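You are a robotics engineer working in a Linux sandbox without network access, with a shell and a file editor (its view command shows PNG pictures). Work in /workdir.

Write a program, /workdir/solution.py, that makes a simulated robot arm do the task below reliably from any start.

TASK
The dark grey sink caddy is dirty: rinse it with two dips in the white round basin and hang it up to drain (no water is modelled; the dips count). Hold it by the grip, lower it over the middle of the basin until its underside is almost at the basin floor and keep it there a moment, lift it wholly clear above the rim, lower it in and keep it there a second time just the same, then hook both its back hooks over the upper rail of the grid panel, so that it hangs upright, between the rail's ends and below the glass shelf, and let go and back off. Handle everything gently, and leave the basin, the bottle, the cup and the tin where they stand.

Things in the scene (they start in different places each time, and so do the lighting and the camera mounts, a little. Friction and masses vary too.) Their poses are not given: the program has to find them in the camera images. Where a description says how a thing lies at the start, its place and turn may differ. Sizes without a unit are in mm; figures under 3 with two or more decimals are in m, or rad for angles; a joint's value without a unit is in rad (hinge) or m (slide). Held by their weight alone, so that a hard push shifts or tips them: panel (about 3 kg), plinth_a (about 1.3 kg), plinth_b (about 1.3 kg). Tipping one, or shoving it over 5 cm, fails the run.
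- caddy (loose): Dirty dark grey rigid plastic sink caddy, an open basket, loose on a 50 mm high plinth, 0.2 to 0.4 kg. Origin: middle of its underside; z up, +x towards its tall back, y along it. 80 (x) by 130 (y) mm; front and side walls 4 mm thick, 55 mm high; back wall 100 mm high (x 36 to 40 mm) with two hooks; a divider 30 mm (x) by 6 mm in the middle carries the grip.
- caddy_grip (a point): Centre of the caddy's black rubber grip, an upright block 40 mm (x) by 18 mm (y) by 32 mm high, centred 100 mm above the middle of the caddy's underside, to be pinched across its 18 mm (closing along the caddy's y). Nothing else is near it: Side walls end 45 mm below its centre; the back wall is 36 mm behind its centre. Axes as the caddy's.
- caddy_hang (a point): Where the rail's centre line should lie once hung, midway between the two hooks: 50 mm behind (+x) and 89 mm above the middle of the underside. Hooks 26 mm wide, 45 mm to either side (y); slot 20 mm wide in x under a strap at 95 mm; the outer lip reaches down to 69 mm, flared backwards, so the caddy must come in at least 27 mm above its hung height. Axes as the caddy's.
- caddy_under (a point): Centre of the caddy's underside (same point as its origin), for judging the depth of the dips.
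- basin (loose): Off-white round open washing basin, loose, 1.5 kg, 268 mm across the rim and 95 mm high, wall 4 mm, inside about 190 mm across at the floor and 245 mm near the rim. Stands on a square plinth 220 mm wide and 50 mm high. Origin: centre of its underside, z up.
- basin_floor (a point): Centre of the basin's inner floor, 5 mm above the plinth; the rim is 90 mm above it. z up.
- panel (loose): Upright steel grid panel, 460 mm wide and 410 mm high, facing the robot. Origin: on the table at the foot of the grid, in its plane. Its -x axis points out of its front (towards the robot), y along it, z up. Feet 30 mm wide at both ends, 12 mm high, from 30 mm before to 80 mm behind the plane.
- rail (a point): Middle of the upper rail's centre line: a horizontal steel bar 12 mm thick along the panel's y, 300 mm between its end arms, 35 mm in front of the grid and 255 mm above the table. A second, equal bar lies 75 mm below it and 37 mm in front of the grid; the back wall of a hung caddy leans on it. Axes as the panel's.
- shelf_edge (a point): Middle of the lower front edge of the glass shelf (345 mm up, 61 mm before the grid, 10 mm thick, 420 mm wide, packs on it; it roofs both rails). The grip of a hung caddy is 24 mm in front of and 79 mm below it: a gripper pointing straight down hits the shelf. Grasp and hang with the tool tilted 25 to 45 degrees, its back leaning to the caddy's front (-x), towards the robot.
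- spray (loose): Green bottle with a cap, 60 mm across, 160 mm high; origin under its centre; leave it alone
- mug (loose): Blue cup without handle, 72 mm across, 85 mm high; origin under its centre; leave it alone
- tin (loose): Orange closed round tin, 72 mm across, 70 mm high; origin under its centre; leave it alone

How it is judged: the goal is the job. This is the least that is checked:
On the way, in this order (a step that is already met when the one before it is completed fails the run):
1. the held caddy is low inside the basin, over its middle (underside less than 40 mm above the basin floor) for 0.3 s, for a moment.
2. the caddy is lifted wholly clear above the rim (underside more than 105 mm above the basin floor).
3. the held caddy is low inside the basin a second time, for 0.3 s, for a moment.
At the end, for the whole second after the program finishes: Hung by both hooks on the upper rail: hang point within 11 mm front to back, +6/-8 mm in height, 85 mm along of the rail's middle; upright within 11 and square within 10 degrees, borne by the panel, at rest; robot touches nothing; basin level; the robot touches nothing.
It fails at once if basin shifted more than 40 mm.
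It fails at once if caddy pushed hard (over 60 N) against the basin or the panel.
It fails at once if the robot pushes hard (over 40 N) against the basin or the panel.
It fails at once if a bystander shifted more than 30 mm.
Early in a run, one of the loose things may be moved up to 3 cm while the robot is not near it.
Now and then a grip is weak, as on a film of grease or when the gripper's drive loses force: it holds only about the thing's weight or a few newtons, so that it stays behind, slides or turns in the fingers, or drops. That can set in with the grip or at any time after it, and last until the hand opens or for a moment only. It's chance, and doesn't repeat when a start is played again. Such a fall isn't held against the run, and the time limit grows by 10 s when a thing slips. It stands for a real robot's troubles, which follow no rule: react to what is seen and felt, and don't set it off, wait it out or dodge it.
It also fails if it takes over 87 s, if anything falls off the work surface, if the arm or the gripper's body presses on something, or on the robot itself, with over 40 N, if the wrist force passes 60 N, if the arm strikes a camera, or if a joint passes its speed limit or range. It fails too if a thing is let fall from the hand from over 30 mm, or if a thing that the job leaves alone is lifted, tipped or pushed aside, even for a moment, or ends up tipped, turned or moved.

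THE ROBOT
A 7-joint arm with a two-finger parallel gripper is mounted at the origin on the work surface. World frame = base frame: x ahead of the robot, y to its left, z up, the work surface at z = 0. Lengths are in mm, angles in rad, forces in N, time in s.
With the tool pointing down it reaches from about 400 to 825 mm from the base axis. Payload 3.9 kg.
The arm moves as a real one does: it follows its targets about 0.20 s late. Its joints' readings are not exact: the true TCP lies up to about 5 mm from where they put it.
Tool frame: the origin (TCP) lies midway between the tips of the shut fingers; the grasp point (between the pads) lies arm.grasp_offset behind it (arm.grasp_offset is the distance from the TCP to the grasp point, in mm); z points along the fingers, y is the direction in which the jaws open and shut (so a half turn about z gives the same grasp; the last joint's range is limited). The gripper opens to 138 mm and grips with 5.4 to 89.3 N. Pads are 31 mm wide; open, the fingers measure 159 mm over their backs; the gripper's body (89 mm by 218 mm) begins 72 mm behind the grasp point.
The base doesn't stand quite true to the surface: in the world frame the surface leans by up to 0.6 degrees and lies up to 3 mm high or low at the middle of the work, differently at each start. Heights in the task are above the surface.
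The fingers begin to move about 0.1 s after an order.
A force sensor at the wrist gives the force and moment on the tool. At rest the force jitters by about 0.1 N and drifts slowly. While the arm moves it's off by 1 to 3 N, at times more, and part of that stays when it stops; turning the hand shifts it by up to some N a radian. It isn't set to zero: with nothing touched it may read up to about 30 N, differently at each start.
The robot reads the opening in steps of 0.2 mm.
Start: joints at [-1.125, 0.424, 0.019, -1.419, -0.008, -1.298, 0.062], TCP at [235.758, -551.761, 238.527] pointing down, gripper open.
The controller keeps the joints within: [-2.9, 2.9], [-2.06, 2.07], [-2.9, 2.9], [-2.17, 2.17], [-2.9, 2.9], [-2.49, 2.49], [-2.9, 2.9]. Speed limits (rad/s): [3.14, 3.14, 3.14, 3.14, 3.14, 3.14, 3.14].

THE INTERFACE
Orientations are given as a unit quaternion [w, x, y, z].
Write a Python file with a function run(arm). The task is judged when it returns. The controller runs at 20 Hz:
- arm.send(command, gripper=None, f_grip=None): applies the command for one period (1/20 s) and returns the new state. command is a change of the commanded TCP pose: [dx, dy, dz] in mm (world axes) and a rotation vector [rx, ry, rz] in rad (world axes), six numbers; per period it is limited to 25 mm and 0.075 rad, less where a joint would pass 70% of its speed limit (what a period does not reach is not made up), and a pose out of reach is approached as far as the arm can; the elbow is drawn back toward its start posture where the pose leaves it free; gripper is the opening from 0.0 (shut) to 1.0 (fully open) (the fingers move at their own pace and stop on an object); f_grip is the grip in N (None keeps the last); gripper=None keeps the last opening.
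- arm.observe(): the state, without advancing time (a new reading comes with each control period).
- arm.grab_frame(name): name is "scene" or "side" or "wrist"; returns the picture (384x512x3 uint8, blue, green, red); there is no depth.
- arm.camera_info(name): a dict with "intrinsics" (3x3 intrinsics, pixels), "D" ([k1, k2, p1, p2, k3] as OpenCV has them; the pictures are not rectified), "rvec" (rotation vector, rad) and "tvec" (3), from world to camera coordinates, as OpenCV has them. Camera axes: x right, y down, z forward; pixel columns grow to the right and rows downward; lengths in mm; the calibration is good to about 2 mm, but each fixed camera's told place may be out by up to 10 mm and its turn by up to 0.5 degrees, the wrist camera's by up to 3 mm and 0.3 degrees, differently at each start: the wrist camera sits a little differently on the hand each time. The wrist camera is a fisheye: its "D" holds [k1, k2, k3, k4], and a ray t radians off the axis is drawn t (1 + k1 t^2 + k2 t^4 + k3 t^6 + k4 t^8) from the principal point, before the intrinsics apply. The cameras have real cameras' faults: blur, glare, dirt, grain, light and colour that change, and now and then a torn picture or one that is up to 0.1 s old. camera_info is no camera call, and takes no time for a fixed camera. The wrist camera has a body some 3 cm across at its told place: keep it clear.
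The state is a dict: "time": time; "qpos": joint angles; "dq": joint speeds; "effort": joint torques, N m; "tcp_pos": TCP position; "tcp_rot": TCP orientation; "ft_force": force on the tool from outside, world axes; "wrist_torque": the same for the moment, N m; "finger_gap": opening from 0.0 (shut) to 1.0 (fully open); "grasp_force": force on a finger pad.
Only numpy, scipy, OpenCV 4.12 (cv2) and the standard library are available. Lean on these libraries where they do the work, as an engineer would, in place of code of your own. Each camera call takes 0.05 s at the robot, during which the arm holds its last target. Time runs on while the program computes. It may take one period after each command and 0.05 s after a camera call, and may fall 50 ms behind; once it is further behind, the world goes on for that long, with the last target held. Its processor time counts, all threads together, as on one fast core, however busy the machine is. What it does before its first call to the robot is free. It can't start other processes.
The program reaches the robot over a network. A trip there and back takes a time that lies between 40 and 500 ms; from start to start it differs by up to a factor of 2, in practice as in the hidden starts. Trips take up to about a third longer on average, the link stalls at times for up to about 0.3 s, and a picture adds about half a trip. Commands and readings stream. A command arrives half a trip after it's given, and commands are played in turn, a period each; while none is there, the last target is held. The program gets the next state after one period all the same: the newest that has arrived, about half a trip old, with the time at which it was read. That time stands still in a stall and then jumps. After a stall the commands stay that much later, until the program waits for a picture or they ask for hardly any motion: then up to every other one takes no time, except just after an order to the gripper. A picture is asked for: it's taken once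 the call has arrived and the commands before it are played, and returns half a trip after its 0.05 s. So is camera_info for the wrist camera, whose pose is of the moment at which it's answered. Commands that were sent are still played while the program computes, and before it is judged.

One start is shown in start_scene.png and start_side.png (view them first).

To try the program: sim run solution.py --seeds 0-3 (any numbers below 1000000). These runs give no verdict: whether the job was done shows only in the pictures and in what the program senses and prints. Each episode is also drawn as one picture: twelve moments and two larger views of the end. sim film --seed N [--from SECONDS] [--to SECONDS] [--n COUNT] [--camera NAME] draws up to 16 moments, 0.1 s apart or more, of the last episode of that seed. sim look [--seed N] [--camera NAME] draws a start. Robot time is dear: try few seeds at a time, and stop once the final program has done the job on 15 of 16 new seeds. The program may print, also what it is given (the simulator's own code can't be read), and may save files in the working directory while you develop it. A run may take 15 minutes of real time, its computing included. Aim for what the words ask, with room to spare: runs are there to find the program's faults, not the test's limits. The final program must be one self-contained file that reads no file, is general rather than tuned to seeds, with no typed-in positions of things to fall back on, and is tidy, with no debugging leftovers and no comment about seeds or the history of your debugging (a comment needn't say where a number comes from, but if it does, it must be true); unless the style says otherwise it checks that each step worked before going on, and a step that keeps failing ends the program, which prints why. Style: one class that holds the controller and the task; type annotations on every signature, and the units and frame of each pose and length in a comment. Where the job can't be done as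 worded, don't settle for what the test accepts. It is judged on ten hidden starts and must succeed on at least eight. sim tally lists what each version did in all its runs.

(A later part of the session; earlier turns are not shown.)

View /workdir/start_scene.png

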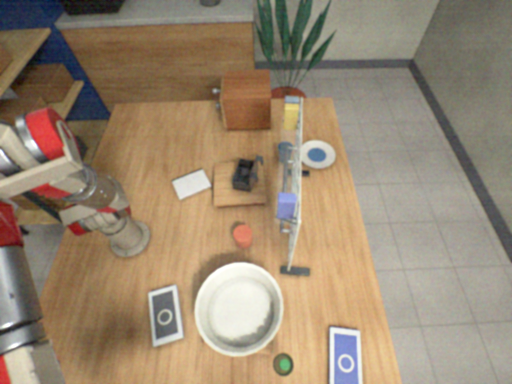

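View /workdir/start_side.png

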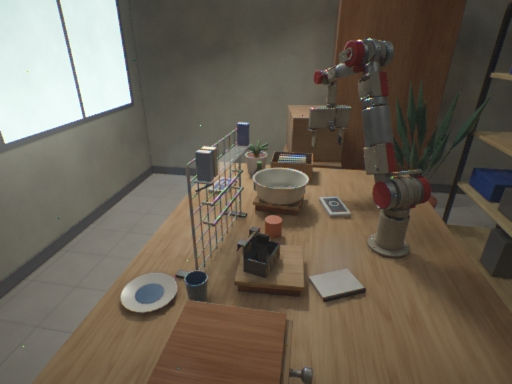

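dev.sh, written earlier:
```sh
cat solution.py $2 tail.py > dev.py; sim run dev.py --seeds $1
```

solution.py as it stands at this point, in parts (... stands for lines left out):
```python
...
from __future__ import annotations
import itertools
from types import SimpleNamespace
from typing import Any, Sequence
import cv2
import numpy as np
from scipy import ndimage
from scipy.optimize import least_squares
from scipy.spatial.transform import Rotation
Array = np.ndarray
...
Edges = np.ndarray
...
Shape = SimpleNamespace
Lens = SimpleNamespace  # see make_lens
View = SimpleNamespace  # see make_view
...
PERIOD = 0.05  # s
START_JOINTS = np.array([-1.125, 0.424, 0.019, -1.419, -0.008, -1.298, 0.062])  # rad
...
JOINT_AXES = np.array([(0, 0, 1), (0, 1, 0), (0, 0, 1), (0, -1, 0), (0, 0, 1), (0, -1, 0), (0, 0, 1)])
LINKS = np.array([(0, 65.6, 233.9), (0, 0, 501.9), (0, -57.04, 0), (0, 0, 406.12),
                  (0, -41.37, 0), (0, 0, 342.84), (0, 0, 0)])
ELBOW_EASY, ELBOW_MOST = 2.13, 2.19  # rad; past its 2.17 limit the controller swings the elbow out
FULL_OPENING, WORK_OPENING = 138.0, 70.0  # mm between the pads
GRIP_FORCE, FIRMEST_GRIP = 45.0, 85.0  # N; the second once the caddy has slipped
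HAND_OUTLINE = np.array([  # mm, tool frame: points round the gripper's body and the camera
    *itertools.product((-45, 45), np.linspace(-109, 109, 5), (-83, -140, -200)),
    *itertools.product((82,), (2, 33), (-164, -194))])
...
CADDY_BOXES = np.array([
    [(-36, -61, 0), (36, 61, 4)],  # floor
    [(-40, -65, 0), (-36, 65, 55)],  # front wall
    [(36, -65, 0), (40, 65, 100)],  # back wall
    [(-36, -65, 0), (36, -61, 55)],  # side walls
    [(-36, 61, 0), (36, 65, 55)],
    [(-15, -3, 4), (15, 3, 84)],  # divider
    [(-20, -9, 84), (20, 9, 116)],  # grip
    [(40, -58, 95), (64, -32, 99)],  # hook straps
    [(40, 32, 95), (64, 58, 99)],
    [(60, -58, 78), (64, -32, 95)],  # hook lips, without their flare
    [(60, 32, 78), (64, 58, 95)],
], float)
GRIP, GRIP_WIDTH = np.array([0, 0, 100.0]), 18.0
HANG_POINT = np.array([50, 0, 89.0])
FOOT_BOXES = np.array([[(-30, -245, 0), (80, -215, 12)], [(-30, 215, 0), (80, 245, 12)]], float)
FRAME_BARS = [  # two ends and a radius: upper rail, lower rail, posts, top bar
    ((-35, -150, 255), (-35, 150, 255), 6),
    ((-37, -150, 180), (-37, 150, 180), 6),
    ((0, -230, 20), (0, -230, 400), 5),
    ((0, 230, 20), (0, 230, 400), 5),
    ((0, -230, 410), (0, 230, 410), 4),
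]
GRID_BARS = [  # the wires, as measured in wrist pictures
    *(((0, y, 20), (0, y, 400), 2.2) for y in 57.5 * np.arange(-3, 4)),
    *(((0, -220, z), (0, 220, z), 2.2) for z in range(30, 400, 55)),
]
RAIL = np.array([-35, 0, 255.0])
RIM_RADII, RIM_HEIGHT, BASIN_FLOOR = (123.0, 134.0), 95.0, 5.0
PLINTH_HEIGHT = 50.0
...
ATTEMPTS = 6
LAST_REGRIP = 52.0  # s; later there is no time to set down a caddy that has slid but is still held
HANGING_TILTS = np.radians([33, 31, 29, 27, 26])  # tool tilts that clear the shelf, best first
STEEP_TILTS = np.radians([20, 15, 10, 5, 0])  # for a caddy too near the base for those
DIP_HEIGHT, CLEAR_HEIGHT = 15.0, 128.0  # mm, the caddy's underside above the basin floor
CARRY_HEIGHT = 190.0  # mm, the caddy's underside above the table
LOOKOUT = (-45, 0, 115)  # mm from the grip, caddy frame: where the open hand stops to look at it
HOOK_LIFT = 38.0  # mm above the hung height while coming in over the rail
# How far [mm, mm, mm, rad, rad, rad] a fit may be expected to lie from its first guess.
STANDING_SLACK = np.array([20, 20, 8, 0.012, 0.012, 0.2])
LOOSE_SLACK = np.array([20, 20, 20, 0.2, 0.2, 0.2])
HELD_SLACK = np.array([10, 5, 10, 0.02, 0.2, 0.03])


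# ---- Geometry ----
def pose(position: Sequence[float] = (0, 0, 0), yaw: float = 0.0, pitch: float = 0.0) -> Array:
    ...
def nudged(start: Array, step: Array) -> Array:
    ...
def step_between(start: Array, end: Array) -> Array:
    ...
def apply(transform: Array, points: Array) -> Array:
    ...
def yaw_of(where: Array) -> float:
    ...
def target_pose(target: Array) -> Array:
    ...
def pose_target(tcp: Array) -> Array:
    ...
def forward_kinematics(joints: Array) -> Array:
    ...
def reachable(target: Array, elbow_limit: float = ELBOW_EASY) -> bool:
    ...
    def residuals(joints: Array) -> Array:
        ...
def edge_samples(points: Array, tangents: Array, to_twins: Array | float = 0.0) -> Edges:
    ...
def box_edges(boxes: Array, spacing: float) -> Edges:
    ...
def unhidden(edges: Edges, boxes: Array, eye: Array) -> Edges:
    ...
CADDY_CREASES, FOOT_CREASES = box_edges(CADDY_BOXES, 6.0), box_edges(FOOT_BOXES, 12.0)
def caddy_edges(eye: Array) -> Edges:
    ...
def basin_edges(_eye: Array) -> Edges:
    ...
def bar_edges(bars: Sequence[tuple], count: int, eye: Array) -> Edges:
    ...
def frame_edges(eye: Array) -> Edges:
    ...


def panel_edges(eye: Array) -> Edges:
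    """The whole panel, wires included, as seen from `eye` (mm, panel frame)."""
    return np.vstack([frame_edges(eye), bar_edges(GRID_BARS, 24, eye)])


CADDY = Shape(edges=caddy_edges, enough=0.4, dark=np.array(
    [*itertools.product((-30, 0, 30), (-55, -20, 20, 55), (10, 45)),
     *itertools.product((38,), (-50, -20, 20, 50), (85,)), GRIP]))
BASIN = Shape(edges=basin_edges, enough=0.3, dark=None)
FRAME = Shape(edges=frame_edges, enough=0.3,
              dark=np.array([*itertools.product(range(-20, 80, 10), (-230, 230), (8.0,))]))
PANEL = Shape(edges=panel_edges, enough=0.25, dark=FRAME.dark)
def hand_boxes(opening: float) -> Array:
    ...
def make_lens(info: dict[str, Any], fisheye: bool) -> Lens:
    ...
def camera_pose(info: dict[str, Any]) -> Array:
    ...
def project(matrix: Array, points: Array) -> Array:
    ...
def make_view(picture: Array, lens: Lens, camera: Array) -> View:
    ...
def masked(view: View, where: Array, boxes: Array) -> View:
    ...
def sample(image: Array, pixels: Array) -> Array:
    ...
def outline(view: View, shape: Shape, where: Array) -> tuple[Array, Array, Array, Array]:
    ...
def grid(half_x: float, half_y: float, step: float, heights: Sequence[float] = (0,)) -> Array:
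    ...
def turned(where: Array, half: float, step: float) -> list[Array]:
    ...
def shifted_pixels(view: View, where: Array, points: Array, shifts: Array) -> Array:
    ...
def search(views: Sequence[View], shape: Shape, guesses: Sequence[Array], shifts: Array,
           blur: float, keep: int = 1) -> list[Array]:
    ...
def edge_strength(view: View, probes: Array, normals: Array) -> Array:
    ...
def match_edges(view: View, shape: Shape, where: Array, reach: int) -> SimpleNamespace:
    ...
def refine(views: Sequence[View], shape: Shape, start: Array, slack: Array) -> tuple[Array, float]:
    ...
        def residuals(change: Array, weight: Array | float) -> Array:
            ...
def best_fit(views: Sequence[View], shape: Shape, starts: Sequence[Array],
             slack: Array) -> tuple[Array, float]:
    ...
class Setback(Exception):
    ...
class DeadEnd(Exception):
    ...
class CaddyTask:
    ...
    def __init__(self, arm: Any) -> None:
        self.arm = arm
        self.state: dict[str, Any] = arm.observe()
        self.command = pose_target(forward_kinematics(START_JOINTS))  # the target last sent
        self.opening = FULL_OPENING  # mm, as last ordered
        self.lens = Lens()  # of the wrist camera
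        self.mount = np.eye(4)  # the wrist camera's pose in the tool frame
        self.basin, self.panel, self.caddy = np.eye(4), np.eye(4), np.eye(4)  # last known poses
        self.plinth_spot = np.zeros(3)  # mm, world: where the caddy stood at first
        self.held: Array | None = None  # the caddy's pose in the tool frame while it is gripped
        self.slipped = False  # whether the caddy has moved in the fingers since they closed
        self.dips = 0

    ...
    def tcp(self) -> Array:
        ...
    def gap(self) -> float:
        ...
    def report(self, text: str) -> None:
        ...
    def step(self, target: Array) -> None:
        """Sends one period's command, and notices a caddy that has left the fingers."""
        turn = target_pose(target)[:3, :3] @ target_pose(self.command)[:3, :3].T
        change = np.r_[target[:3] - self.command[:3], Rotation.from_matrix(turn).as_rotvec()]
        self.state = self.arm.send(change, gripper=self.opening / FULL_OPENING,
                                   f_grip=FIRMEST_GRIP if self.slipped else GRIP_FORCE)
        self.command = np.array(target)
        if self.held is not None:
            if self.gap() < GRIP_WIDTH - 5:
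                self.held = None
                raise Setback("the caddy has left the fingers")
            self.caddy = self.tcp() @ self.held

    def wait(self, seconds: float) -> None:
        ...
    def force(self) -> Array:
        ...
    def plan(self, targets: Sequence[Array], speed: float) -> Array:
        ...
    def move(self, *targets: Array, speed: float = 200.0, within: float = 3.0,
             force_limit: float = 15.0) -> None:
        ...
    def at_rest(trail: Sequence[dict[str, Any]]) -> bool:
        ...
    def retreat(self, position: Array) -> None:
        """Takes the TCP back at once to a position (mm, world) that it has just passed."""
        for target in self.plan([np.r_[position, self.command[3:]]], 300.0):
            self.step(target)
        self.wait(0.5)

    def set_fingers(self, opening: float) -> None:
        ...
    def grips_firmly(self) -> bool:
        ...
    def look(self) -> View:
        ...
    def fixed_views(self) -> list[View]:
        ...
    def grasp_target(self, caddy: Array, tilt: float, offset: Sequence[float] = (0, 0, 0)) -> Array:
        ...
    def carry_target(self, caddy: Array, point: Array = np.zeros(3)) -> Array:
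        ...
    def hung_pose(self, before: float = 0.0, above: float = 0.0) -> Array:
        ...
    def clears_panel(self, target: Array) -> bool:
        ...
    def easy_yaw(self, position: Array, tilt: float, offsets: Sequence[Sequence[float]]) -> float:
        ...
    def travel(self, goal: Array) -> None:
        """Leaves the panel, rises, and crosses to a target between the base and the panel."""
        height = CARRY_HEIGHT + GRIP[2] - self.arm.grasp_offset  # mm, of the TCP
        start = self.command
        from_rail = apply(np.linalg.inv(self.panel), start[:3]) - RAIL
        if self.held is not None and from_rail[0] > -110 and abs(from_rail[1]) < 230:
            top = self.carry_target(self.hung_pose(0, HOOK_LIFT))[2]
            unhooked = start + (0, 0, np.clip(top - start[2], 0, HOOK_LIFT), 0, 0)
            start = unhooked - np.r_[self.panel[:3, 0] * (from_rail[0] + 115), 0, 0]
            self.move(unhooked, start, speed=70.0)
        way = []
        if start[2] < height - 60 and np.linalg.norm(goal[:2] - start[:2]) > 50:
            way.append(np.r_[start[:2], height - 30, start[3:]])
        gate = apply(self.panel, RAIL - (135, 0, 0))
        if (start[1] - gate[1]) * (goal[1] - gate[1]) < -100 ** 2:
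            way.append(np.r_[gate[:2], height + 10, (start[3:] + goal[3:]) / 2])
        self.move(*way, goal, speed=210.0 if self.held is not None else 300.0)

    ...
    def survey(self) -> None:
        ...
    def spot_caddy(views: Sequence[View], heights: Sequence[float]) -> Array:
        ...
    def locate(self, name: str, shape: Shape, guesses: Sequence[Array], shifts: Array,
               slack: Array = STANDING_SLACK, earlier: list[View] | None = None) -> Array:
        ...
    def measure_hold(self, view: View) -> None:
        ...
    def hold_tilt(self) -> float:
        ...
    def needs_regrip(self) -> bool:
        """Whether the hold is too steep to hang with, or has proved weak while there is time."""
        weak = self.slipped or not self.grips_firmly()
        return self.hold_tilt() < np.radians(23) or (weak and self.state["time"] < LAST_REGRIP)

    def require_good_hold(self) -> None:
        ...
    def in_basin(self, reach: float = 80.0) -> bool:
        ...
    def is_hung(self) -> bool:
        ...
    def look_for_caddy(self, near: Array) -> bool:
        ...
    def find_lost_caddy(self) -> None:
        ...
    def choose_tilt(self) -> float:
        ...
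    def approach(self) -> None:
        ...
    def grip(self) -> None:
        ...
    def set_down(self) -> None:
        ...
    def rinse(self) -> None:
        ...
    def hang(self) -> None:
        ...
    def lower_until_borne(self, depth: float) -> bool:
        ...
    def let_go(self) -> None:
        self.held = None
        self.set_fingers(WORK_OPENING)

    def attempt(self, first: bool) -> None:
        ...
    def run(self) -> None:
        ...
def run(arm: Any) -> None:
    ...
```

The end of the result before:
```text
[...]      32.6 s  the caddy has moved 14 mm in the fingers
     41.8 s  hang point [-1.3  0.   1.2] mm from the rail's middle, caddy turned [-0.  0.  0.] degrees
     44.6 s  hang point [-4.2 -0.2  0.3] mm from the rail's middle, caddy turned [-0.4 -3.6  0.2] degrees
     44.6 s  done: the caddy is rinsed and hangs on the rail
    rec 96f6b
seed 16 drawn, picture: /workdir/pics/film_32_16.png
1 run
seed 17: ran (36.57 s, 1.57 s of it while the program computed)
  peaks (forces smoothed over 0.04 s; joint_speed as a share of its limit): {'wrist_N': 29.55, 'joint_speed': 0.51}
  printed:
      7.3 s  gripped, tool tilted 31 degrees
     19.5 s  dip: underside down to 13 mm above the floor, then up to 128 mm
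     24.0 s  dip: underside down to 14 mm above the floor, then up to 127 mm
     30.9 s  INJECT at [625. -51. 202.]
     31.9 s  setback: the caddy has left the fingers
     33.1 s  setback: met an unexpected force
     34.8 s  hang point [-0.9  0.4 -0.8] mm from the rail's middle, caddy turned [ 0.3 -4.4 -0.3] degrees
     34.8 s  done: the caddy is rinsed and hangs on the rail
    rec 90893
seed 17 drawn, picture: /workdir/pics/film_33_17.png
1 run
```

```bash
cd /workdir; python3 - <<'E'
s=open('solution.py').read()
def rp(a,b,n=1):
    global s
    assert s.count(a)==n,(a,s.count(a))
    s=s.replace(a,b)
rp('''                self.held = None
                raise Setback("the caddy has left the fingers")
            self.caddy = self.tcp() @ self.held
''','''                self.held, self.opening = None, WORK_OPENING
                self.retreat(self.state["tcp_pos"] + (0, 0, 15))
                raise Setback("the caddy has left the fingers")
            self.caddy = self.tcp() @ self.held
            self.slipped = self.slipped or not self.grips_firmly()
''')
rp('''"""Sends one period's command, and notices a caddy that has left the fingers."""''','''"""Sends one period's command, and notices a grip that weakens or a caddy that has gone."""''')
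rp('''to a position (mm, world) that it has just passed.''','''to a position (mm, world) close by.''')
rp("# whether the caddy has moved in the fingers since they closed","# whether the grip has weakened or the caddy moved in it since it closed")
rp('''        weak = self.slipped or not self.grips_firmly()
        return self.hold_tilt() < np.radians(23) or (weak and self.state["time"] < LAST_REGRIP)''','''        return self.hold_tilt() < np.radians(23) or (self.slipped and self.state["time"] < LAST_REGRIP)''')
rp('''            top = self.carry_target(self.hung_pose(0, HOOK_LIFT))[2]
            unhooked = start + (0, 0, np.clip(top - start[2], 0, HOOK_LIFT), 0, 0)
''','''            height_now = self.caddy[2, 3] - self.panel[2, 3]  # mm, of the underside
            ceiling = RAIL[2] - HANG_POINT[2] + HOOK_LIFT if height_now > 85 else UNDER_RAILS
            unhooked = start + (0, 0, np.clip(ceiling - height_now, 0, HOOK_LIFT), 0, 0)
''')
rp("# How far [mm, mm, mm, rad","UNDER_RAILS = 66.0  # mm, the highest underside at which the hooks pass below the lower rail\n# How far [mm, mm, mm, rad")
open('solution.py','w').write(s)
E
cat > ia.py <<'E'
_ct,_rg=CaddyTask.choose_tilt,CaddyTask.require_good_hold
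CaddyTask.choose_tilt=lambda s: _ct(s) if hasattr(s,'did') else np.radians(15)
def _r(s):
    if hasattr(s,'did'): return _rg(s)
    s.did=1; p=s.hung_pose(85,0)@pose(yaw=.25); p[2,3]=s.plinth_spot[2]-50
    s.travel(s.carry_target(pose((0,0,170))@p)); s.move(s.carry_target(pose((0,0,8))@p),speed=120); s.lower_until_borne(16); s.let_go()
    s.move(s.command+(-30,0,170,0,0)); s.caddy=pose((10,40,150))@p@pose(yaw=-.25); raise Setback('TEST: left on the table')
CaddyTask.require_good_hold=_r
E
sh dev.sh 7 ia.py; sed -n '/^class Setback/,$p' solution.py
```

```text
seed 7: ran (52.1 s, 4.42 s of it while the program computed)
  peaks (forces smoothed over 0.04 s; joint_speed as a share of its limit): {'wrist_N': 31.15, 'joint_speed': 0.34}
  printed:
     11.4 s  gripped, tool tilted 15 degrees
     18.8 s  setback: met an unexpected force
     28.8 s  setback: cannot make out the caddy
     37.2 s  setback: cannot make out the caddy
     45.2 s  setback: cannot make out the caddy
     50.4 s  giving up: no upright caddy is to be seen; it has probably fallen over
    rec 1f4ca
seed 7 drawn, picture: /workdir/pics/film_34_7.png
1 run
class Setback(Exception):
    """A step did not work, and the task is to be taken up again from where things now are."""


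class DeadEnd(Exception):
    """The task cannot be carried on."""


class CaddyTask:
    """The arm's controller and the task."""

    def __init__(self, arm: Any) -> None:
        self.arm = arm
        self.state: dict[str, Any] = arm.observe()
        self.command = pose_target(forward_kinematics(START_JOINTS))  # the target last sent
        self.opening = FULL_OPENING  # mm, as last ordered
        self.lens = Lens()  # of the wrist camera
        self.mount = np.eye(4)  # the wrist camera's pose in the tool frame
        self.basin, self.panel, self.caddy = np.eye(4), np.eye(4), np.eye(4)  # last known poses
        self.plinth_spot = np.zeros(3)  # mm, world: where the caddy stood at first
        self.held: Array | None = None  # the caddy's pose in the tool frame while it is gripped
        self.slipped = False  # whether the grip has weakened or the caddy moved in it since it closed
        self.dips = 0

    # ---- Controller ----
    def tcp(self) -> Array:
        """The TCP pose as last read."""
        result = pose(self.state["tcp_pos"])
        result[:3, :3] = Rotation.from_quat(self.state["tcp_rot"], scalar_first=True).as_matrix()
        return result

    def gap(self) -> float:
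        """The distance between the pads as last read, mm."""
        return self.state["finger_gap"] * FULL_OPENING

    def report(self, text: str) -> None:
        print(f"{self.state['time']:5.1f} s  {text}")

    def step(self, target: Array) -> None:
        """Sends one period's command, and notices a grip that weakens or a caddy that has gone."""
        turn = target_pose(target)[:3, :3] @ target_pose(self.command)[:3, :3].T
        change = np.r_[target[:3] - self.command[:3], Rotation.from_matrix(turn).as_rotvec()]
        self.state = self.arm.send(change, gripper=self.opening / FULL_OPENING,
                                   f_grip=FIRMEST_GRIP if self.slipped else GRIP_FORCE)
        self.command = np.array(target)
        if self.held is not None:
            if self.gap() < GRIP_WIDTH - 5:
                self.held, self.opening = None, WORK_OPENING
                self.retreat(self.state["tcp_pos"] + (0, 0, 15))
                raise Setback("the caddy has left the fingers")
            self.caddy = self.tcp() @ self.held
            self.slipped = self.slipped or not self.grips_firmly()

    def wait(self, seconds: float) -> None:
        for _ in range(round(seconds / PERIOD)):
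            self.step(self.command)

    def force(self) -> Array:
        """The force on the tool (N, world axes), with the sensor's unknown offset."""
        return np.array(self.state["ft_force"])

    def plan(self, targets: Sequence[Array], speed: float) -> Array:
        """One target per period along straight legs (at `speed` mm/s) with rounded corners."""
        corners = np.array([self.command, *targets])
        legs = np.diff(corners, axis=0)
        seconds = np.maximum(np.linalg.norm(legs[:, :3], axis=1) / speed,
                             np.linalg.norm(legs[:, 3:], axis=1) / 0.8)
        times = np.r_[0, np.cumsum(seconds + 1e-6)]
        half = 2 if speed < 100 else 5  # periods over which the speed is ramped
        ticks = np.arange(-half, np.ceil(times[-1] / PERIOD) + half + 1) * PERIOD
        path = np.stack([np.interp(ticks, times, column) for column in corners.T], 1)
        window = np.hanning(2 * half + 3)[1:-1]
        return ndimage.convolve1d(path, window / window.sum(), axis=0, mode="nearest")[1:]

    def move(self, *targets: Array, speed: float = 200.0, within: float = 3.0,
             force_limit: float = 15.0) -> None:
        """Moves through targets and rests `within` mm of the last; retreats if it meets force (N)."""
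        unloaded = self.force()
        for _ in range(3):
            path = self.plan(targets, speed)
            trail = [self.state]
            for tick, target in enumerate([*path, *[path[-1]] * 36]):
                self.step(target)
                if self.state["time"] > trail[-1]["time"]:
                    trail.append(self.state)
                if len(trail) > 2 and all(np.linalg.norm(state["ft_force"] - unloaded) > force_limit
                                          for state in trail[-2:]):
                    self.retreat(trail[max(0, len(trail) - 8)]["tcp_pos"])
                    raise Setback("met an unexpected force")
                miss = step_between(self.tcp(), target_pose(path[-1]))
                there = np.linalg.norm(miss[:3]) < within and np.linalg.norm(miss[3:]) < 0.015
                if tick >= len(path) and there and self.at_rest(trail):
                    return
            if np.linalg.norm(miss[:3]) < within + 1.5 and np.linalg.norm(miss[3:]) < 0.025:
                return
            # The arm was held back by a limit, and what it missed is not made up.
            self.command, targets = pose_target(self.tcp()), targets[-1:]
        raise Setback("the arm does not reach its target")

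    @staticmethod
    def at_rest(trail: Sequence[dict[str, Any]]) -> bool:
        """Whether the last few readings show the TCP moving at under 8 mm/s."""
        if len(trail) < 3:
            return False
        travel = np.linalg.norm(trail[-1]["tcp_pos"] - trail[-3]["tcp_pos"])
        return bool(travel < 8 * (trail[-1]["time"] - trail[-3]["time"]))

    def retreat(self, position: Array) -> None:
        """Takes the TCP back at once to a position (mm, world) close by."""
        for target in self.plan([np.r_[position, self.command[3:]]], 300.0):
            self.step(target)
        self.wait(0.5)

    def set_fingers(self, opening: float) -> None:
        """Orders an opening (mm) and waits until the fingers are there or have met the grip."""
        self.opening = opening
        for _ in range(40):
            self.step(self.command)
            if abs(self.gap() - max(opening, GRIP_WIDTH)) < 3:
                break
        self.wait(0.2)

    def grips_firmly(self) -> bool:
        """Whether the pads press with most of the force that was ordered."""
        return bool(self.state["grasp_force"] > 0.6 * GRIP_FORCE)

    def look(self) -> View:
        """A wrist picture, taken at rest, with the hand masked out."""
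        picture = self.arm.grab_frame("wrist")
        self.state = self.arm.observe()
        view = make_view(picture, self.lens, self.tcp() @ self.mount)
        return masked(view, self.tcp(), hand_boxes(self.gap()))

    def fixed_views(self) -> list[View]:
        views = []
        for name in ("scene", "side"):
            info = self.arm.camera_info(name)
            views.append(make_view(self.arm.grab_frame(name), make_lens(info, False), camera_pose(info)))
        return views

    # ---- Targets ----
    def grasp_target(self, caddy: Array, tilt: float, offset: Sequence[float] = (0, 0, 0)) -> Array:
        """The target that grasps a caddy with the tool tilted (rad), plus an offset (mm, caddy frame)."""
        tcp = caddy @ target_pose(np.r_[GRIP + offset, 0, tilt]) @ pose((0, 0, self.arm.grasp_offset))
        return pose_target(tcp)

    def carry_target(self, caddy: Array, point: Array = np.zeros(3)) -> Array:
        """The target that gives the held caddy a pose, exactly so at `point` (mm, caddy frame)."""
        target = pose_target(caddy @ np.linalg.inv(self.held))
        target[:3] += apply(caddy, point) - apply(target_pose(target) @ self.held, point)
        return target

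    def hung_pose(self, before: float = 0.0, above: float = 0.0) -> Array:
        """The caddy's pose with its hang point so many mm before and above the rail's middle."""
        rail = pose(apply(self.panel, RAIL), yaw_of(self.panel))
        return rail @ pose((-before, 0, above)) @ pose(-HANG_POINT)

    def clears_panel(self, target: Array) -> bool:
        """Whether the gripper's body and the camera stay clear of the panel, its rails and its shelf."""
        x, y, z = apply(np.linalg.inv(self.panel) @ target_pose(target), HAND_OUTLINE).T
        return not ((np.abs(y) < 245) & (z < 460) & (x > np.where(z > 330, -66, -48))).any()

    def easy_yaw(self, position: Array, tilt: float, offsets: Sequence[Sequence[float]]) -> float:
        """The least yaw (rad) of a caddy at `position` (mm, world) that leaves the elbow room.

        The grasp must be in reach at all the offsets (mm, caddy frame).
        """
        for yaw in -np.sign(position[1]) * np.radians(np.arange(0, 81, 10)):
            if all(reachable(self.grasp_target(pose(position, yaw), tilt, offset), ELBOW_EASY - 0.04)
                   for offset in offsets):
                return float(yaw)
        raise DeadEnd("a place that the caddy must go to is out of reach")

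    def travel(self, goal: Array) -> None:
        """Leaves the panel, rises, and crosses to a target between the base and the panel."""
        height = CARRY_HEIGHT + GRIP[2] - self.arm.grasp_offset  # mm, of the TCP
        start = self.command
        from_rail = apply(np.linalg.inv(self.panel), start[:3]) - RAIL
        if self.held is not None and from_rail[0] > -110 and abs(from_rail[1]) < 230:
            height_now = self.caddy[2, 3] - self.panel[2, 3]  # mm, of the underside
            ceiling = RAIL[2] - HANG_POINT[2] + HOOK_LIFT if height_now > 85 else UNDER_RAILS
            unhooked = start + (0, 0, np.clip(ceiling - height_now, 0, HOOK_LIFT), 0, 0)
            start = unhooked - np.r_[self.panel[:3, 0] * (from_rail[0] + 115), 0, 0]
            self.move(unhooked, start, speed=70.0)
        way = []
        if start[2] < height - 60 and np.linalg.norm(goal[:2] - start[:2]) > 50:
            way.append(np.r_[start[:2], height - 30, start[3:]])
        gate = apply(self.panel, RAIL - (135, 0, 0))
        if (start[1] - gate[1]) * (goal[1] - gate[1]) < -100 ** 2:
            way.append(np.r_[gate[:2], height + 10, (start[3:] + goal[3:]) / 2])
        self.move(*way, goal, speed=210.0 if self.held is not None else 300.0)

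    # ---- Finding things ----
    def survey(self) -> None:
        """Calibrates the wrist camera and finds the three things roughly in the fixed cameras."""
        info = self.arm.camera_info("wrist")
        self.state = self.arm.observe()
        self.lens, self.mount = make_lens(info, True), np.linalg.inv(self.tcp()) @ camera_pose(info)
        views = self.fixed_views()
        # The searches cover the table ahead of the robot, as far as the arm can work on it.
        self.basin = search(views, BASIN, [pose((550, 0, PLINTH_HEIGHT))], grid(280, 520, 8), 1.5)[0]
        self.panel = search(views, FRAME, turned(pose((720, 0, 0)), 24, 3), grid(160, 200, 8), 1.5)[0]
        self.caddy = self.spot_caddy(views, [PLINTH_HEIGHT])
        self.plinth_spot = self.caddy[:3, 3].copy()

    @staticmethod
    def spot_caddy(views: Sequence[View], heights: Sequence[float]) -> Array:
        """The rough pose of a caddy standing anywhere on the table at one of the heights (mm)."""
        guesses = [guess for y in (-250, 250) for guess in turned(pose((520, y, 0)), 48, 12)]
        return search(views, CADDY, guesses, grid(220, 250, 8, heights), 1.5)[0]

    def locate(self, name: str, shape: Shape, guesses: Sequence[Array], shifts: Array,
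               slack: Array = STANDING_SLACK, earlier: list[View] | None = None) -> Array:
        """Finds a thing's pose with the wrist camera, among guesses under shifts (mm, world).

        The fit also draws on the `earlier` views, to which the new one is added.
        """
        earlier = [] if earlier is None else earlier
        for _ in range(2):
            view = self.look()
            if self.held is not None:
                self.measure_hold(view)
                view = masked(view, self.caddy, CADDY_BOXES)
            starts = search([view], FRAME if shape is PANEL else shape, guesses, shifts, 2.5, 3)
            found, share = best_fit([view], shape, starts, slack)
            if share > shape.enough:
                earlier.append(view)
                return refine(earlier, shape, found, slack)[0]
        raise Setback(f"cannot make out the {name}")

    def measure_hold(self, view: View) -> None:
        """Checks in a wrist view whether the caddy has moved in the fingers, and follows it."""
        self.caddy = self.tcp() @ self.held
        found, share = refine([view], CADDY, self.caddy, HELD_SLACK)
        moved = np.linalg.norm(apply(found, HANG_POINT) - apply(self.caddy, HANG_POINT))
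        if share > 0.5 and moved < 1.5:
            return
        swung = [self.caddy @ pose(GRIP, pitch=pitch) @ pose(-GRIP)
                 for pitch in np.radians(np.arange(-16, 17, 2))]
        slides = grid(16, 0, 2, np.arange(-28, 15, 2)) @ self.caddy[:3, :3].T
        found, share = best_fit([view], CADDY, [found, *search([view], CADDY, swung, slides, 2.0, 5)],
                                HELD_SLACK)
        moved = np.linalg.norm(apply(found, HANG_POINT) - apply(self.caddy, HANG_POINT))
        if share > CADDY.enough and moved > 2.5:
            self.report(f"the caddy has moved {moved:.0f} mm in the fingers")
            self.caddy, self.held, self.slipped = found, np.linalg.inv(self.tcp()) @ found, True

    def hold_tilt(self) -> float:
        """The tool's tilt (rad) while the held caddy is upright."""
        return float(pose_target(np.linalg.inv(self.held))[4])

    def needs_regrip(self) -> bool:
        """Whether the hold is too steep to hang with, or has proved weak while there is time."""
        return self.hold_tilt() < np.radians(23) or (self.slipped and self.state["time"] < LAST_REGRIP)

    def require_good_hold(self) -> None:
        self.measure_hold(self.look())
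        if self.needs_regrip():
            raise Setback("the hold is not good enough to go on with")

    def in_basin(self, reach: float = 80.0) -> bool:
        """Whether the caddy is in or over the basin, within `reach` mm of its axis."""
        return bool(np.linalg.norm((self.caddy - self.basin)[:2, 3]) < reach)

    def is_hung(self) -> bool:
        """Whether the caddy, as last seen, hangs upright and square on the upper rail."""
        miss = step_between(self.hung_pose() @ pose(HANG_POINT), self.caddy @ pose(HANG_POINT))
        self.report(f"hang point {miss[:3].round(1)} mm from the rail's middle, "
                    f"caddy turned {np.degrees(miss[3:]).round(1)} degrees")
        return bool((np.abs(miss) < (10, 80, 10, 0.12, 0.17, 0.14)).all())

    def look_for_caddy(self, near: Array) -> bool:
        """Looks from above for a caddy that stands or hangs near a point (mm, world)."""
        from_rail = apply(np.linalg.inv(self.panel), near) - RAIL
        standing = pose((near[0], near[1], 0), yaw_of(self.panel))
        back = max(45, from_rail[0] + 135) if abs(from_rail[1]) < 380 else 45  # mm
        lookouts = [self.grasp_target(standing, tilt, (-back, 0, 230)) for tilt in np.radians([25, 15, 5])]
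        self.travel(next(filter(reachable, lookouts), lookouts[-1]))
        view = self.look()
        starts = search([view], CADDY, turned(standing, 90, 6), grid(110, 110, 5, (0, PLINTH_HEIGHT)), 2.5, 5)
        if from_rail[0] > -120:
            on_either_rail = [self.hung_pose(), self.hung_pose(0, -75)]
            starts += search([view], CADDY, on_either_rail, grid(9, 60, 3), 2.5, 2)
        found, share = best_fit([view], CADDY, starts, LOOSE_SLACK)
        if share > CADDY.enough:
            self.caddy = found
        return share > CADDY.enough

    def find_lost_caddy(self) -> None:
        """Looks for the caddy where it was last known to be, then where the fixed cameras see it."""
        self.opening = FULL_OPENING
        if self.look_for_caddy(self.caddy[:3, 3]):
            return
        if not self.look_for_caddy(self.spot_caddy(self.fixed_views(), (0, PLINTH_HEIGHT))[:3, 3]):
            raise DeadEnd("no upright caddy is to be seen; it has probably fallen over")

    # ---- The steps ----
    def choose_tilt(self) -> float:
        """The best tool tilt (rad) at which the caddy can be approached and grasped where it is."""
        options = [*((tilt, ELBOW_EASY) for tilt in HANGING_TILTS), (HANGING_TILTS[-1], ELBOW_MOST),
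                   *((tilt, ELBOW_EASY) for tilt in STEEP_TILTS)]
        for tilt, elbow_limit in options:
            grasp, above = (self.grasp_target(self.caddy, tilt, offset) for offset in ((0, 0, 0), LOOKOUT))
            if self.clears_panel(grasp) and self.clears_panel(above) and reachable(grasp, elbow_limit):
                return float(tilt)
        raise DeadEnd("the hand cannot get at the caddy's grip")

    def approach(self) -> None:
        """Brings the open hand over the roughly known caddy and measures its pose."""
        self.opening = FULL_OPENING
        self.travel(self.grasp_target(self.caddy, self.choose_tilt(), LOOKOUT))
        self.caddy = self.locate("caddy", CADDY, turned(self.caddy, 30, 5), grid(56, 56, 4))

    def grip(self) -> None:
        """Takes a last close look at the caddy, grips it, and lifts it a little to try the hold."""
        tilt = self.choose_tilt()
        self.move(self.grasp_target(self.caddy, tilt, (-12, 0, 50)), speed=200.0)
        self.caddy = self.locate("caddy", CADDY, turned(self.caddy, 6, 3), grid(33, 33, 3))
        self.opening, self.slipped = WORK_OPENING, False
        self.move(self.grasp_target(self.caddy, tilt, (-3, 0, 35)), self.grasp_target(self.caddy, tilt),
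                  speed=90.0, within=2.0, force_limit=10.0)
        for _ in range(2):
            self.set_fingers(0.0)
            view = self.look()
            if abs(self.gap() - GRIP_WIDTH) < 3 and self.grips_firmly():
                break
            self.report(f"poor grip: pads {self.gap():.0f} mm apart, {self.state['grasp_force']:.0f} N")
            self.set_fingers(WORK_OPENING)
        else:
            raise Setback("the fingers do not close firmly on the grip")
        starts = search([view], CADDY, turned(self.caddy, 3, 1.5), grid(6, 6, 1.5), 2.0, 2)
        self.caddy, _ = best_fit([view], CADDY, [self.caddy, *starts], STANDING_SLACK)
        self.held = np.linalg.inv(self.tcp()) @ self.caddy
        self.report(f"gripped, tool tilted {np.degrees(tilt):.0f} degrees")
        self.move(self.command + (0, 0, 20, 0, 0), speed=90.0, within=4.0)
        self.require_good_hold()

    def set_down(self) -> None:
        """Stands the held caddy in the basin if it is there, else on its plinth, and lets go."""
        if self.in_basin():
            place = apply(self.basin, np.array([0, 0, BASIN_FLOOR]))
        else:
            place = self.plinth_spot
        yaw = yaw_of(self.caddy)
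        if not reachable(self.grasp_target(pose(place, yaw), HANGING_TILTS[-1]), ELBOW_MOST):
            yaw = self.easy_yaw(place, HANGING_TILTS[1], [(0, 0, 0)])
        if np.linalg.norm(self.caddy[:2, 3] - place[:2]) > 70:
            self.travel(self.carry_target(pose(place + (0, 0, CLEAR_HEIGHT), yaw)))
        height = self.caddy[2, 3] - place[2]  # mm
        if height > 4:
            self.move(*(self.carry_target(pose(place + (0, 0, above), yaw)) for above in (height, 4)),
                      speed=110.0, force_limit=10.0)
            if not self.lower_until_borne(12.0):
                # Weak fingers slide down a standing caddy without any force to speak of.
                self.measure_hold(self.look())
                if abs(self.caddy[2, 3] - place[2]) > 6:
                    raise Setback("found nothing under the caddy")
        self.let_go()

    def rinse(self) -> None:
        """Dips the held caddy until two dips are done; a dip counts once the caddy is out again."""
        lookout = (-60, 0, CLEAR_HEIGHT + 15)  # mm from the basin floor's middle, caddy axes
        floor = apply(self.basin, np.array([0, 0, BASIN_FLOOR]))
        inside = self.in_basin() and self.caddy[2, 3] < floor[2] + RIM_HEIGHT - BASIN_FLOOR
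        if inside:
            yaw = yaw_of(self.caddy)
        else:
            yaw = self.easy_yaw(floor, self.hold_tilt(), [(-20, 0, DIP_HEIGHT), lookout])
            self.travel(self.carry_target(pose(floor, yaw) @ pose(lookout)))
        guesses = [pose(self.basin[:3, 3] + (0, 0, rise)) for rise in (-7, 0, 7)]
        self.basin = self.locate("basin", BASIN, guesses, grid(54, 54, 3))
        floor = apply(self.basin, np.array([0, 0, BASIN_FLOOR]))
        clear, low = (pose(floor + (0, 0, height), yaw) for height in (CLEAR_HEIGHT, DIP_HEIGHT))
        if not inside:
            self.move(self.carry_target(clear), within=5.0)
        while self.dips < 2:
            self.move(self.carry_target(low), speed=130.0, force_limit=10.0)
            self.require_good_hold()
            self.wait(0.5)
            depth = self.caddy[2, 3] - floor[2]
            self.move(self.carry_target(clear), speed=150.0)
            self.measure_hold(self.look())
            top = self.caddy[2, 3] - floor[2]
            self.report(f"dip: underside down to {depth:.0f} mm above the floor, then up to {top:.0f} mm")
            self.dips += bool(depth < DIP_HEIGHT + 12 and top > CLEAR_HEIGHT - 16)

    def hang(self) -> None:
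        """Brings the hooks over the rail, lowers the caddy onto it, lets go and backs off."""
        views: list[View] = []
        self.travel(self.carry_target(self.hung_pose(95, HOOK_LIFT)))
        self.panel = self.locate("panel", PANEL, turned(self.panel, 8, 1), grid(48, 60, 3), earlier=views)
        for before in (45, 10):
            self.move(self.carry_target(self.hung_pose(before, HOOK_LIFT), HANG_POINT), speed=90.0,
                      force_limit=7.0)
            self.panel = self.locate("panel", PANEL, [self.panel], grid(4, 4, 2), earlier=views)
        self.move(self.carry_target(self.hung_pose(1, HOOK_LIFT - 4), HANG_POINT), speed=40.0,
                  within=1.5, force_limit=7.0)
        self.move(self.carry_target(self.hung_pose(1, 4), HANG_POINT), speed=35.0, within=2.0,
                  force_limit=9.0)
        borne = self.lower_until_borne(13.0)
        self.measure_hold(self.look())
        if not (self.is_hung() and (borne or self.slipped)):
            raise Setback("the hooks are not on the rail")
        self.let_go()
        self.move(pose_target(target_pose(self.command) @ pose((0, 0, -100))), speed=130.0, within=6.0)
        self.caddy = self.locate("caddy", CADDY, [self.caddy], grid(12, 12, 3), LOOSE_SLACK)
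        if not self.is_hung():
            raise Setback("the caddy does not hang properly")

    def lower_until_borne(self, depth: float) -> bool:
        """Lowers the caddy by at most `depth` mm until something takes its weight."""
        unloaded = self.force()
        path = self.plan([self.command - (0, 0, depth, 0, 0)], 5.0)
        for target in [*path, *[path[-1]] * 14]:
            self.step(target)
            if self.force()[2] - unloaded[2] > 2.5:
                self.step(np.r_[self.command[:2], self.state["tcp_pos"][2] + 2.0, self.command[3:]])
                self.wait(0.3)
                return True
        return False

    def let_go(self) -> None:
        self.held = None
        self.set_fingers(WORK_OPENING)

    def attempt(self, first: bool) -> None:
        """Does what is left of the task, from whatever state the last attempt ended in."""
        if self.held is None:
            if not first:
                self.find_lost_caddy()
                if self.dips == 2 and self.is_hung():
                    return
            self.approach()
            if first:
                self.plinth_spot = self.caddy[:3, 3].copy()
            self.grip()
        elif self.needs_regrip():
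            self.set_down()
            self.grip()
        if self.dips < 2:
            self.rinse()
        self.hang()

    def run(self) -> None:
        self.survey()
        for attempt in range(ATTEMPTS):
            try:
                self.attempt(first=attempt == 0)
            except Setback as setback:
                self.report(f"setback: {setback}")
            except DeadEnd as dead_end:
                self.report(f"giving up: {dead_end}")
                return
            else:
                self.report("done: the caddy is rinsed and hangs on the rail")
                return
        self.report(f"giving up after {ATTEMPTS} attempts, for the reason above")


def run(arm: Any) -> None:
    CaddyTask(arm).run()
```

```bash
cd /workdir; python3 rep.py 1f4ca | cut -c1-150
```

View /workdir/m.png

```text
0 scene 0.5 
1 side 0.9 
2 wrist 6.2  CADDY [459.99 269.84  51.81 -17.23   0.27   0.09] 0.79
3 wrist 8.8  CADDY [460.25 270.22  52.3  -17.06   0.28   0.33] 0.83
4 wrist 11.4  CADDY [460.17 268.95  52.82 -16.86   0.37   0.21] 0.77
5 wrist 28.3  CADDY [483.72 271.1   49.76  11.46  -0.62   0.25] 0.27
6 wrist 28.8  CADDY [461.38 269.98  48.79   8.03  -0.07   0.49] 0.24
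7 wrist 31.0  CADDY [452.64 304.76   3.88 -86.67   0.58   0.63] 0.35
8 scene 31.6 
9 side 31.9 
10 wrist 34.4  CADDY [487.46 275.02  27.75   8.44  -4.28   0.61] 0.41
11 wrist 36.8  CADDY [494.11 275.69  27.55   8.28  -4.54   0.69] 0.39
12 wrist 37.2  CADDY [494.16 275.73  27.51   8.33  -4.54   0.68] 0.39
13 wrist 39.3  CADDY [485.14 279.89  -5.83   8.44  -2.24  -4.39] 0.36
14 scene 40.0 
15 side 40.3 
16 wrist 42.3  CADDY [488.06 274.17  25.58   8.41  -4.56   0.33] 0.41
17 wrist 44.7  CADDY [484.04 273.92  27.83   6.14  -4.38   0.56] 0.29
18 wrist 45.2  CADDY [484.06 274.09  27.76   6.17  -4.35   0.65] 0.29
19 wrist 47.3  CADDY [488.4  273.73  21.22   7.58  -7.01  -0.19] 0.37
20 scene 48.0 
21 side 48.4 
22 wrist 50.4  CADDY [486.72 274.51  21.66   8.81  -4.97   0.51] 0.36
```

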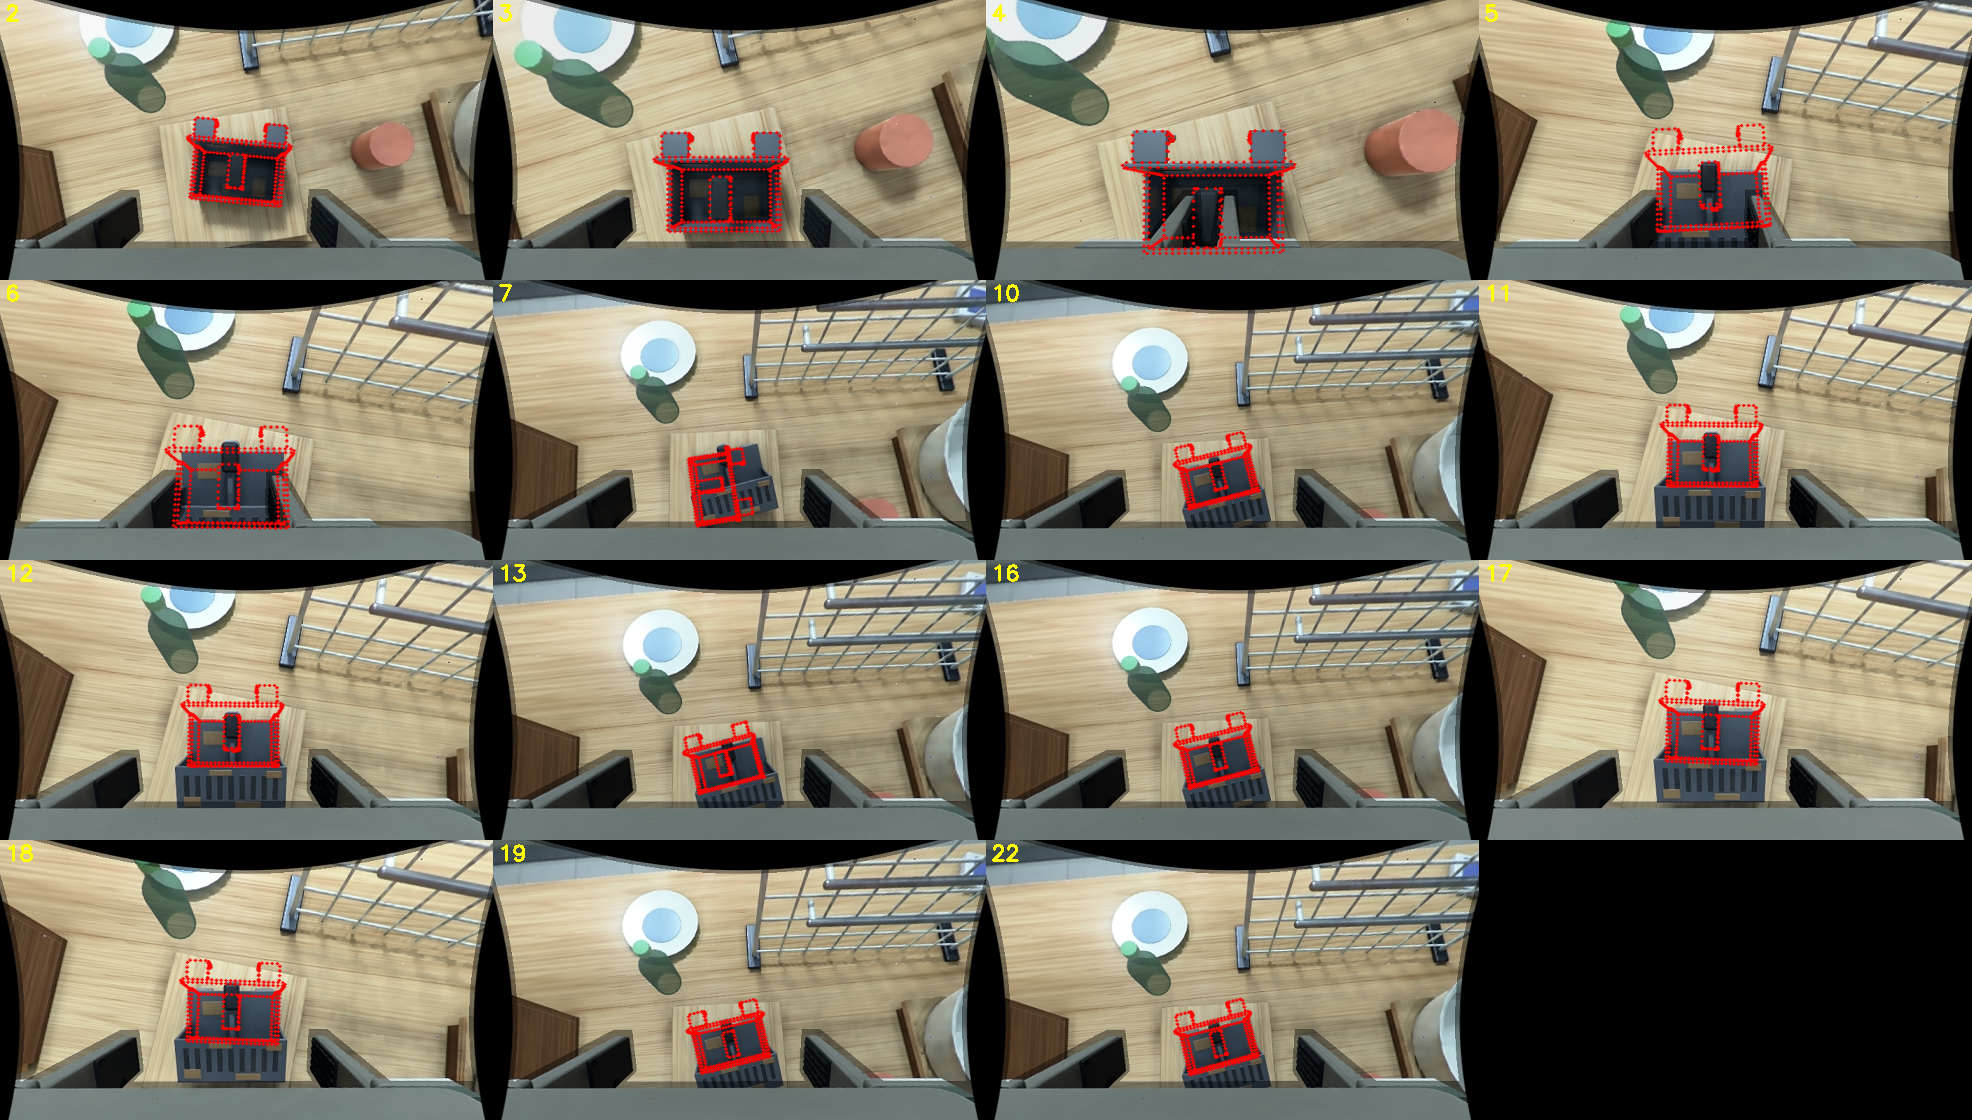

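```bash
cd /workdir; python3 - <<'E'
s=open('solution.py').read()
def rp(a,b,n=1):
    global s
    assert s.count(a)==n,(a,s.count(a))
    s=s.replace(a,b)
rp("np.arange(-16, 17, 2)","np.arange(-39, 40, 3)")
rp('''        if share > CADDY.enough and moved > 2.5:
''','''        if share < (CADDY.enough if moved > 2.5 else 0.3):
            raise Setback("cannot make out how the caddy sits in the fingers")
        if moved > 2.5:
''')
rp("enough=0.4,","enough=0.45,")
rp('''        elif self.needs_regrip():
            self.set_down()
            self.grip()
''','''        else:
            self.measure_hold(self.look())
            if self.needs_regrip():
                self.set_down()
                self.grip()
''')
rp('''    def in_basin(self, reach: float = 80.0) -> bool:
        """Whether the caddy is in or over the basin, within `reach` mm of its axis."""
        return bool(np.linalg.norm((self.caddy - self.basin)[:2, 3]) < reach)
''','''    def basin_floor(self) -> Array:
        """The middle of the basin's inner floor (mm, world)."""
        return apply(self.basin, np.array([0, 0, BASIN_FLOOR]))

    def in_basin(self) -> bool:
        """Whether the caddy is in or over the basin."""
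        return bool(np.linalg.norm((self.caddy - self.basin)[:2, 3]) < 80)
''')
rp('''        if self.in_basin():
            place = apply(self.basin, np.array([0, 0, BASIN_FLOOR]))
        else:
            place = self.plinth_spot
''','''        place = self.basin_floor() if self.in_basin() else self.plinth_spot  # mm, world
''')
rp("floor = apply(self.basin, np.array([0, 0, BASIN_FLOOR]))","floor = self.basin_floor()",2)
rp(", (-12, 0, 50)), speed=200.0)",", (-12, 0, 50)))")
open('solution.py','w').write(s)
E
sed -i 's/hung_pose(85,0)/hung_pose(75,0)/' ia.py; sh dev.sh 10 ia.py
```

```text
seed 10: ran (65.63 s, 1.89 s of it while the program computed)
  peaks (forces smoothed over 0.04 s; joint_speed as a share of its limit): {'wrist_N': 10.25, 'joint_speed': 0.6}
  printed:
     11.0 s  gripped, tool tilted 15 degrees
     22.6 s  setback: TEST: left on the table
     31.9 s  gripped, tool tilted 33 degrees
     43.9 s  dip: underside down to 13 mm above the floor, then up to 127 mm
     48.7 s  dip: underside down to 14 mm above the floor, then up to 127 mm
     61.2 s  hang point [-0.5 -0.1 -2.8] mm from the rail's middle, caddy turned [ 0.4 -0.1  0. ] degrees
     64.2 s  hang point [-3.1  0.9 -1.2] mm from the rail's middle, caddy turned [ 0.6 -3.5 -0.1] degrees
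     64.2 s  done: the caddy is rinsed and hangs on the rail
    rec 44c86
seed 10 drawn, picture: /workdir/pics/film_35_10.png
1 run
```

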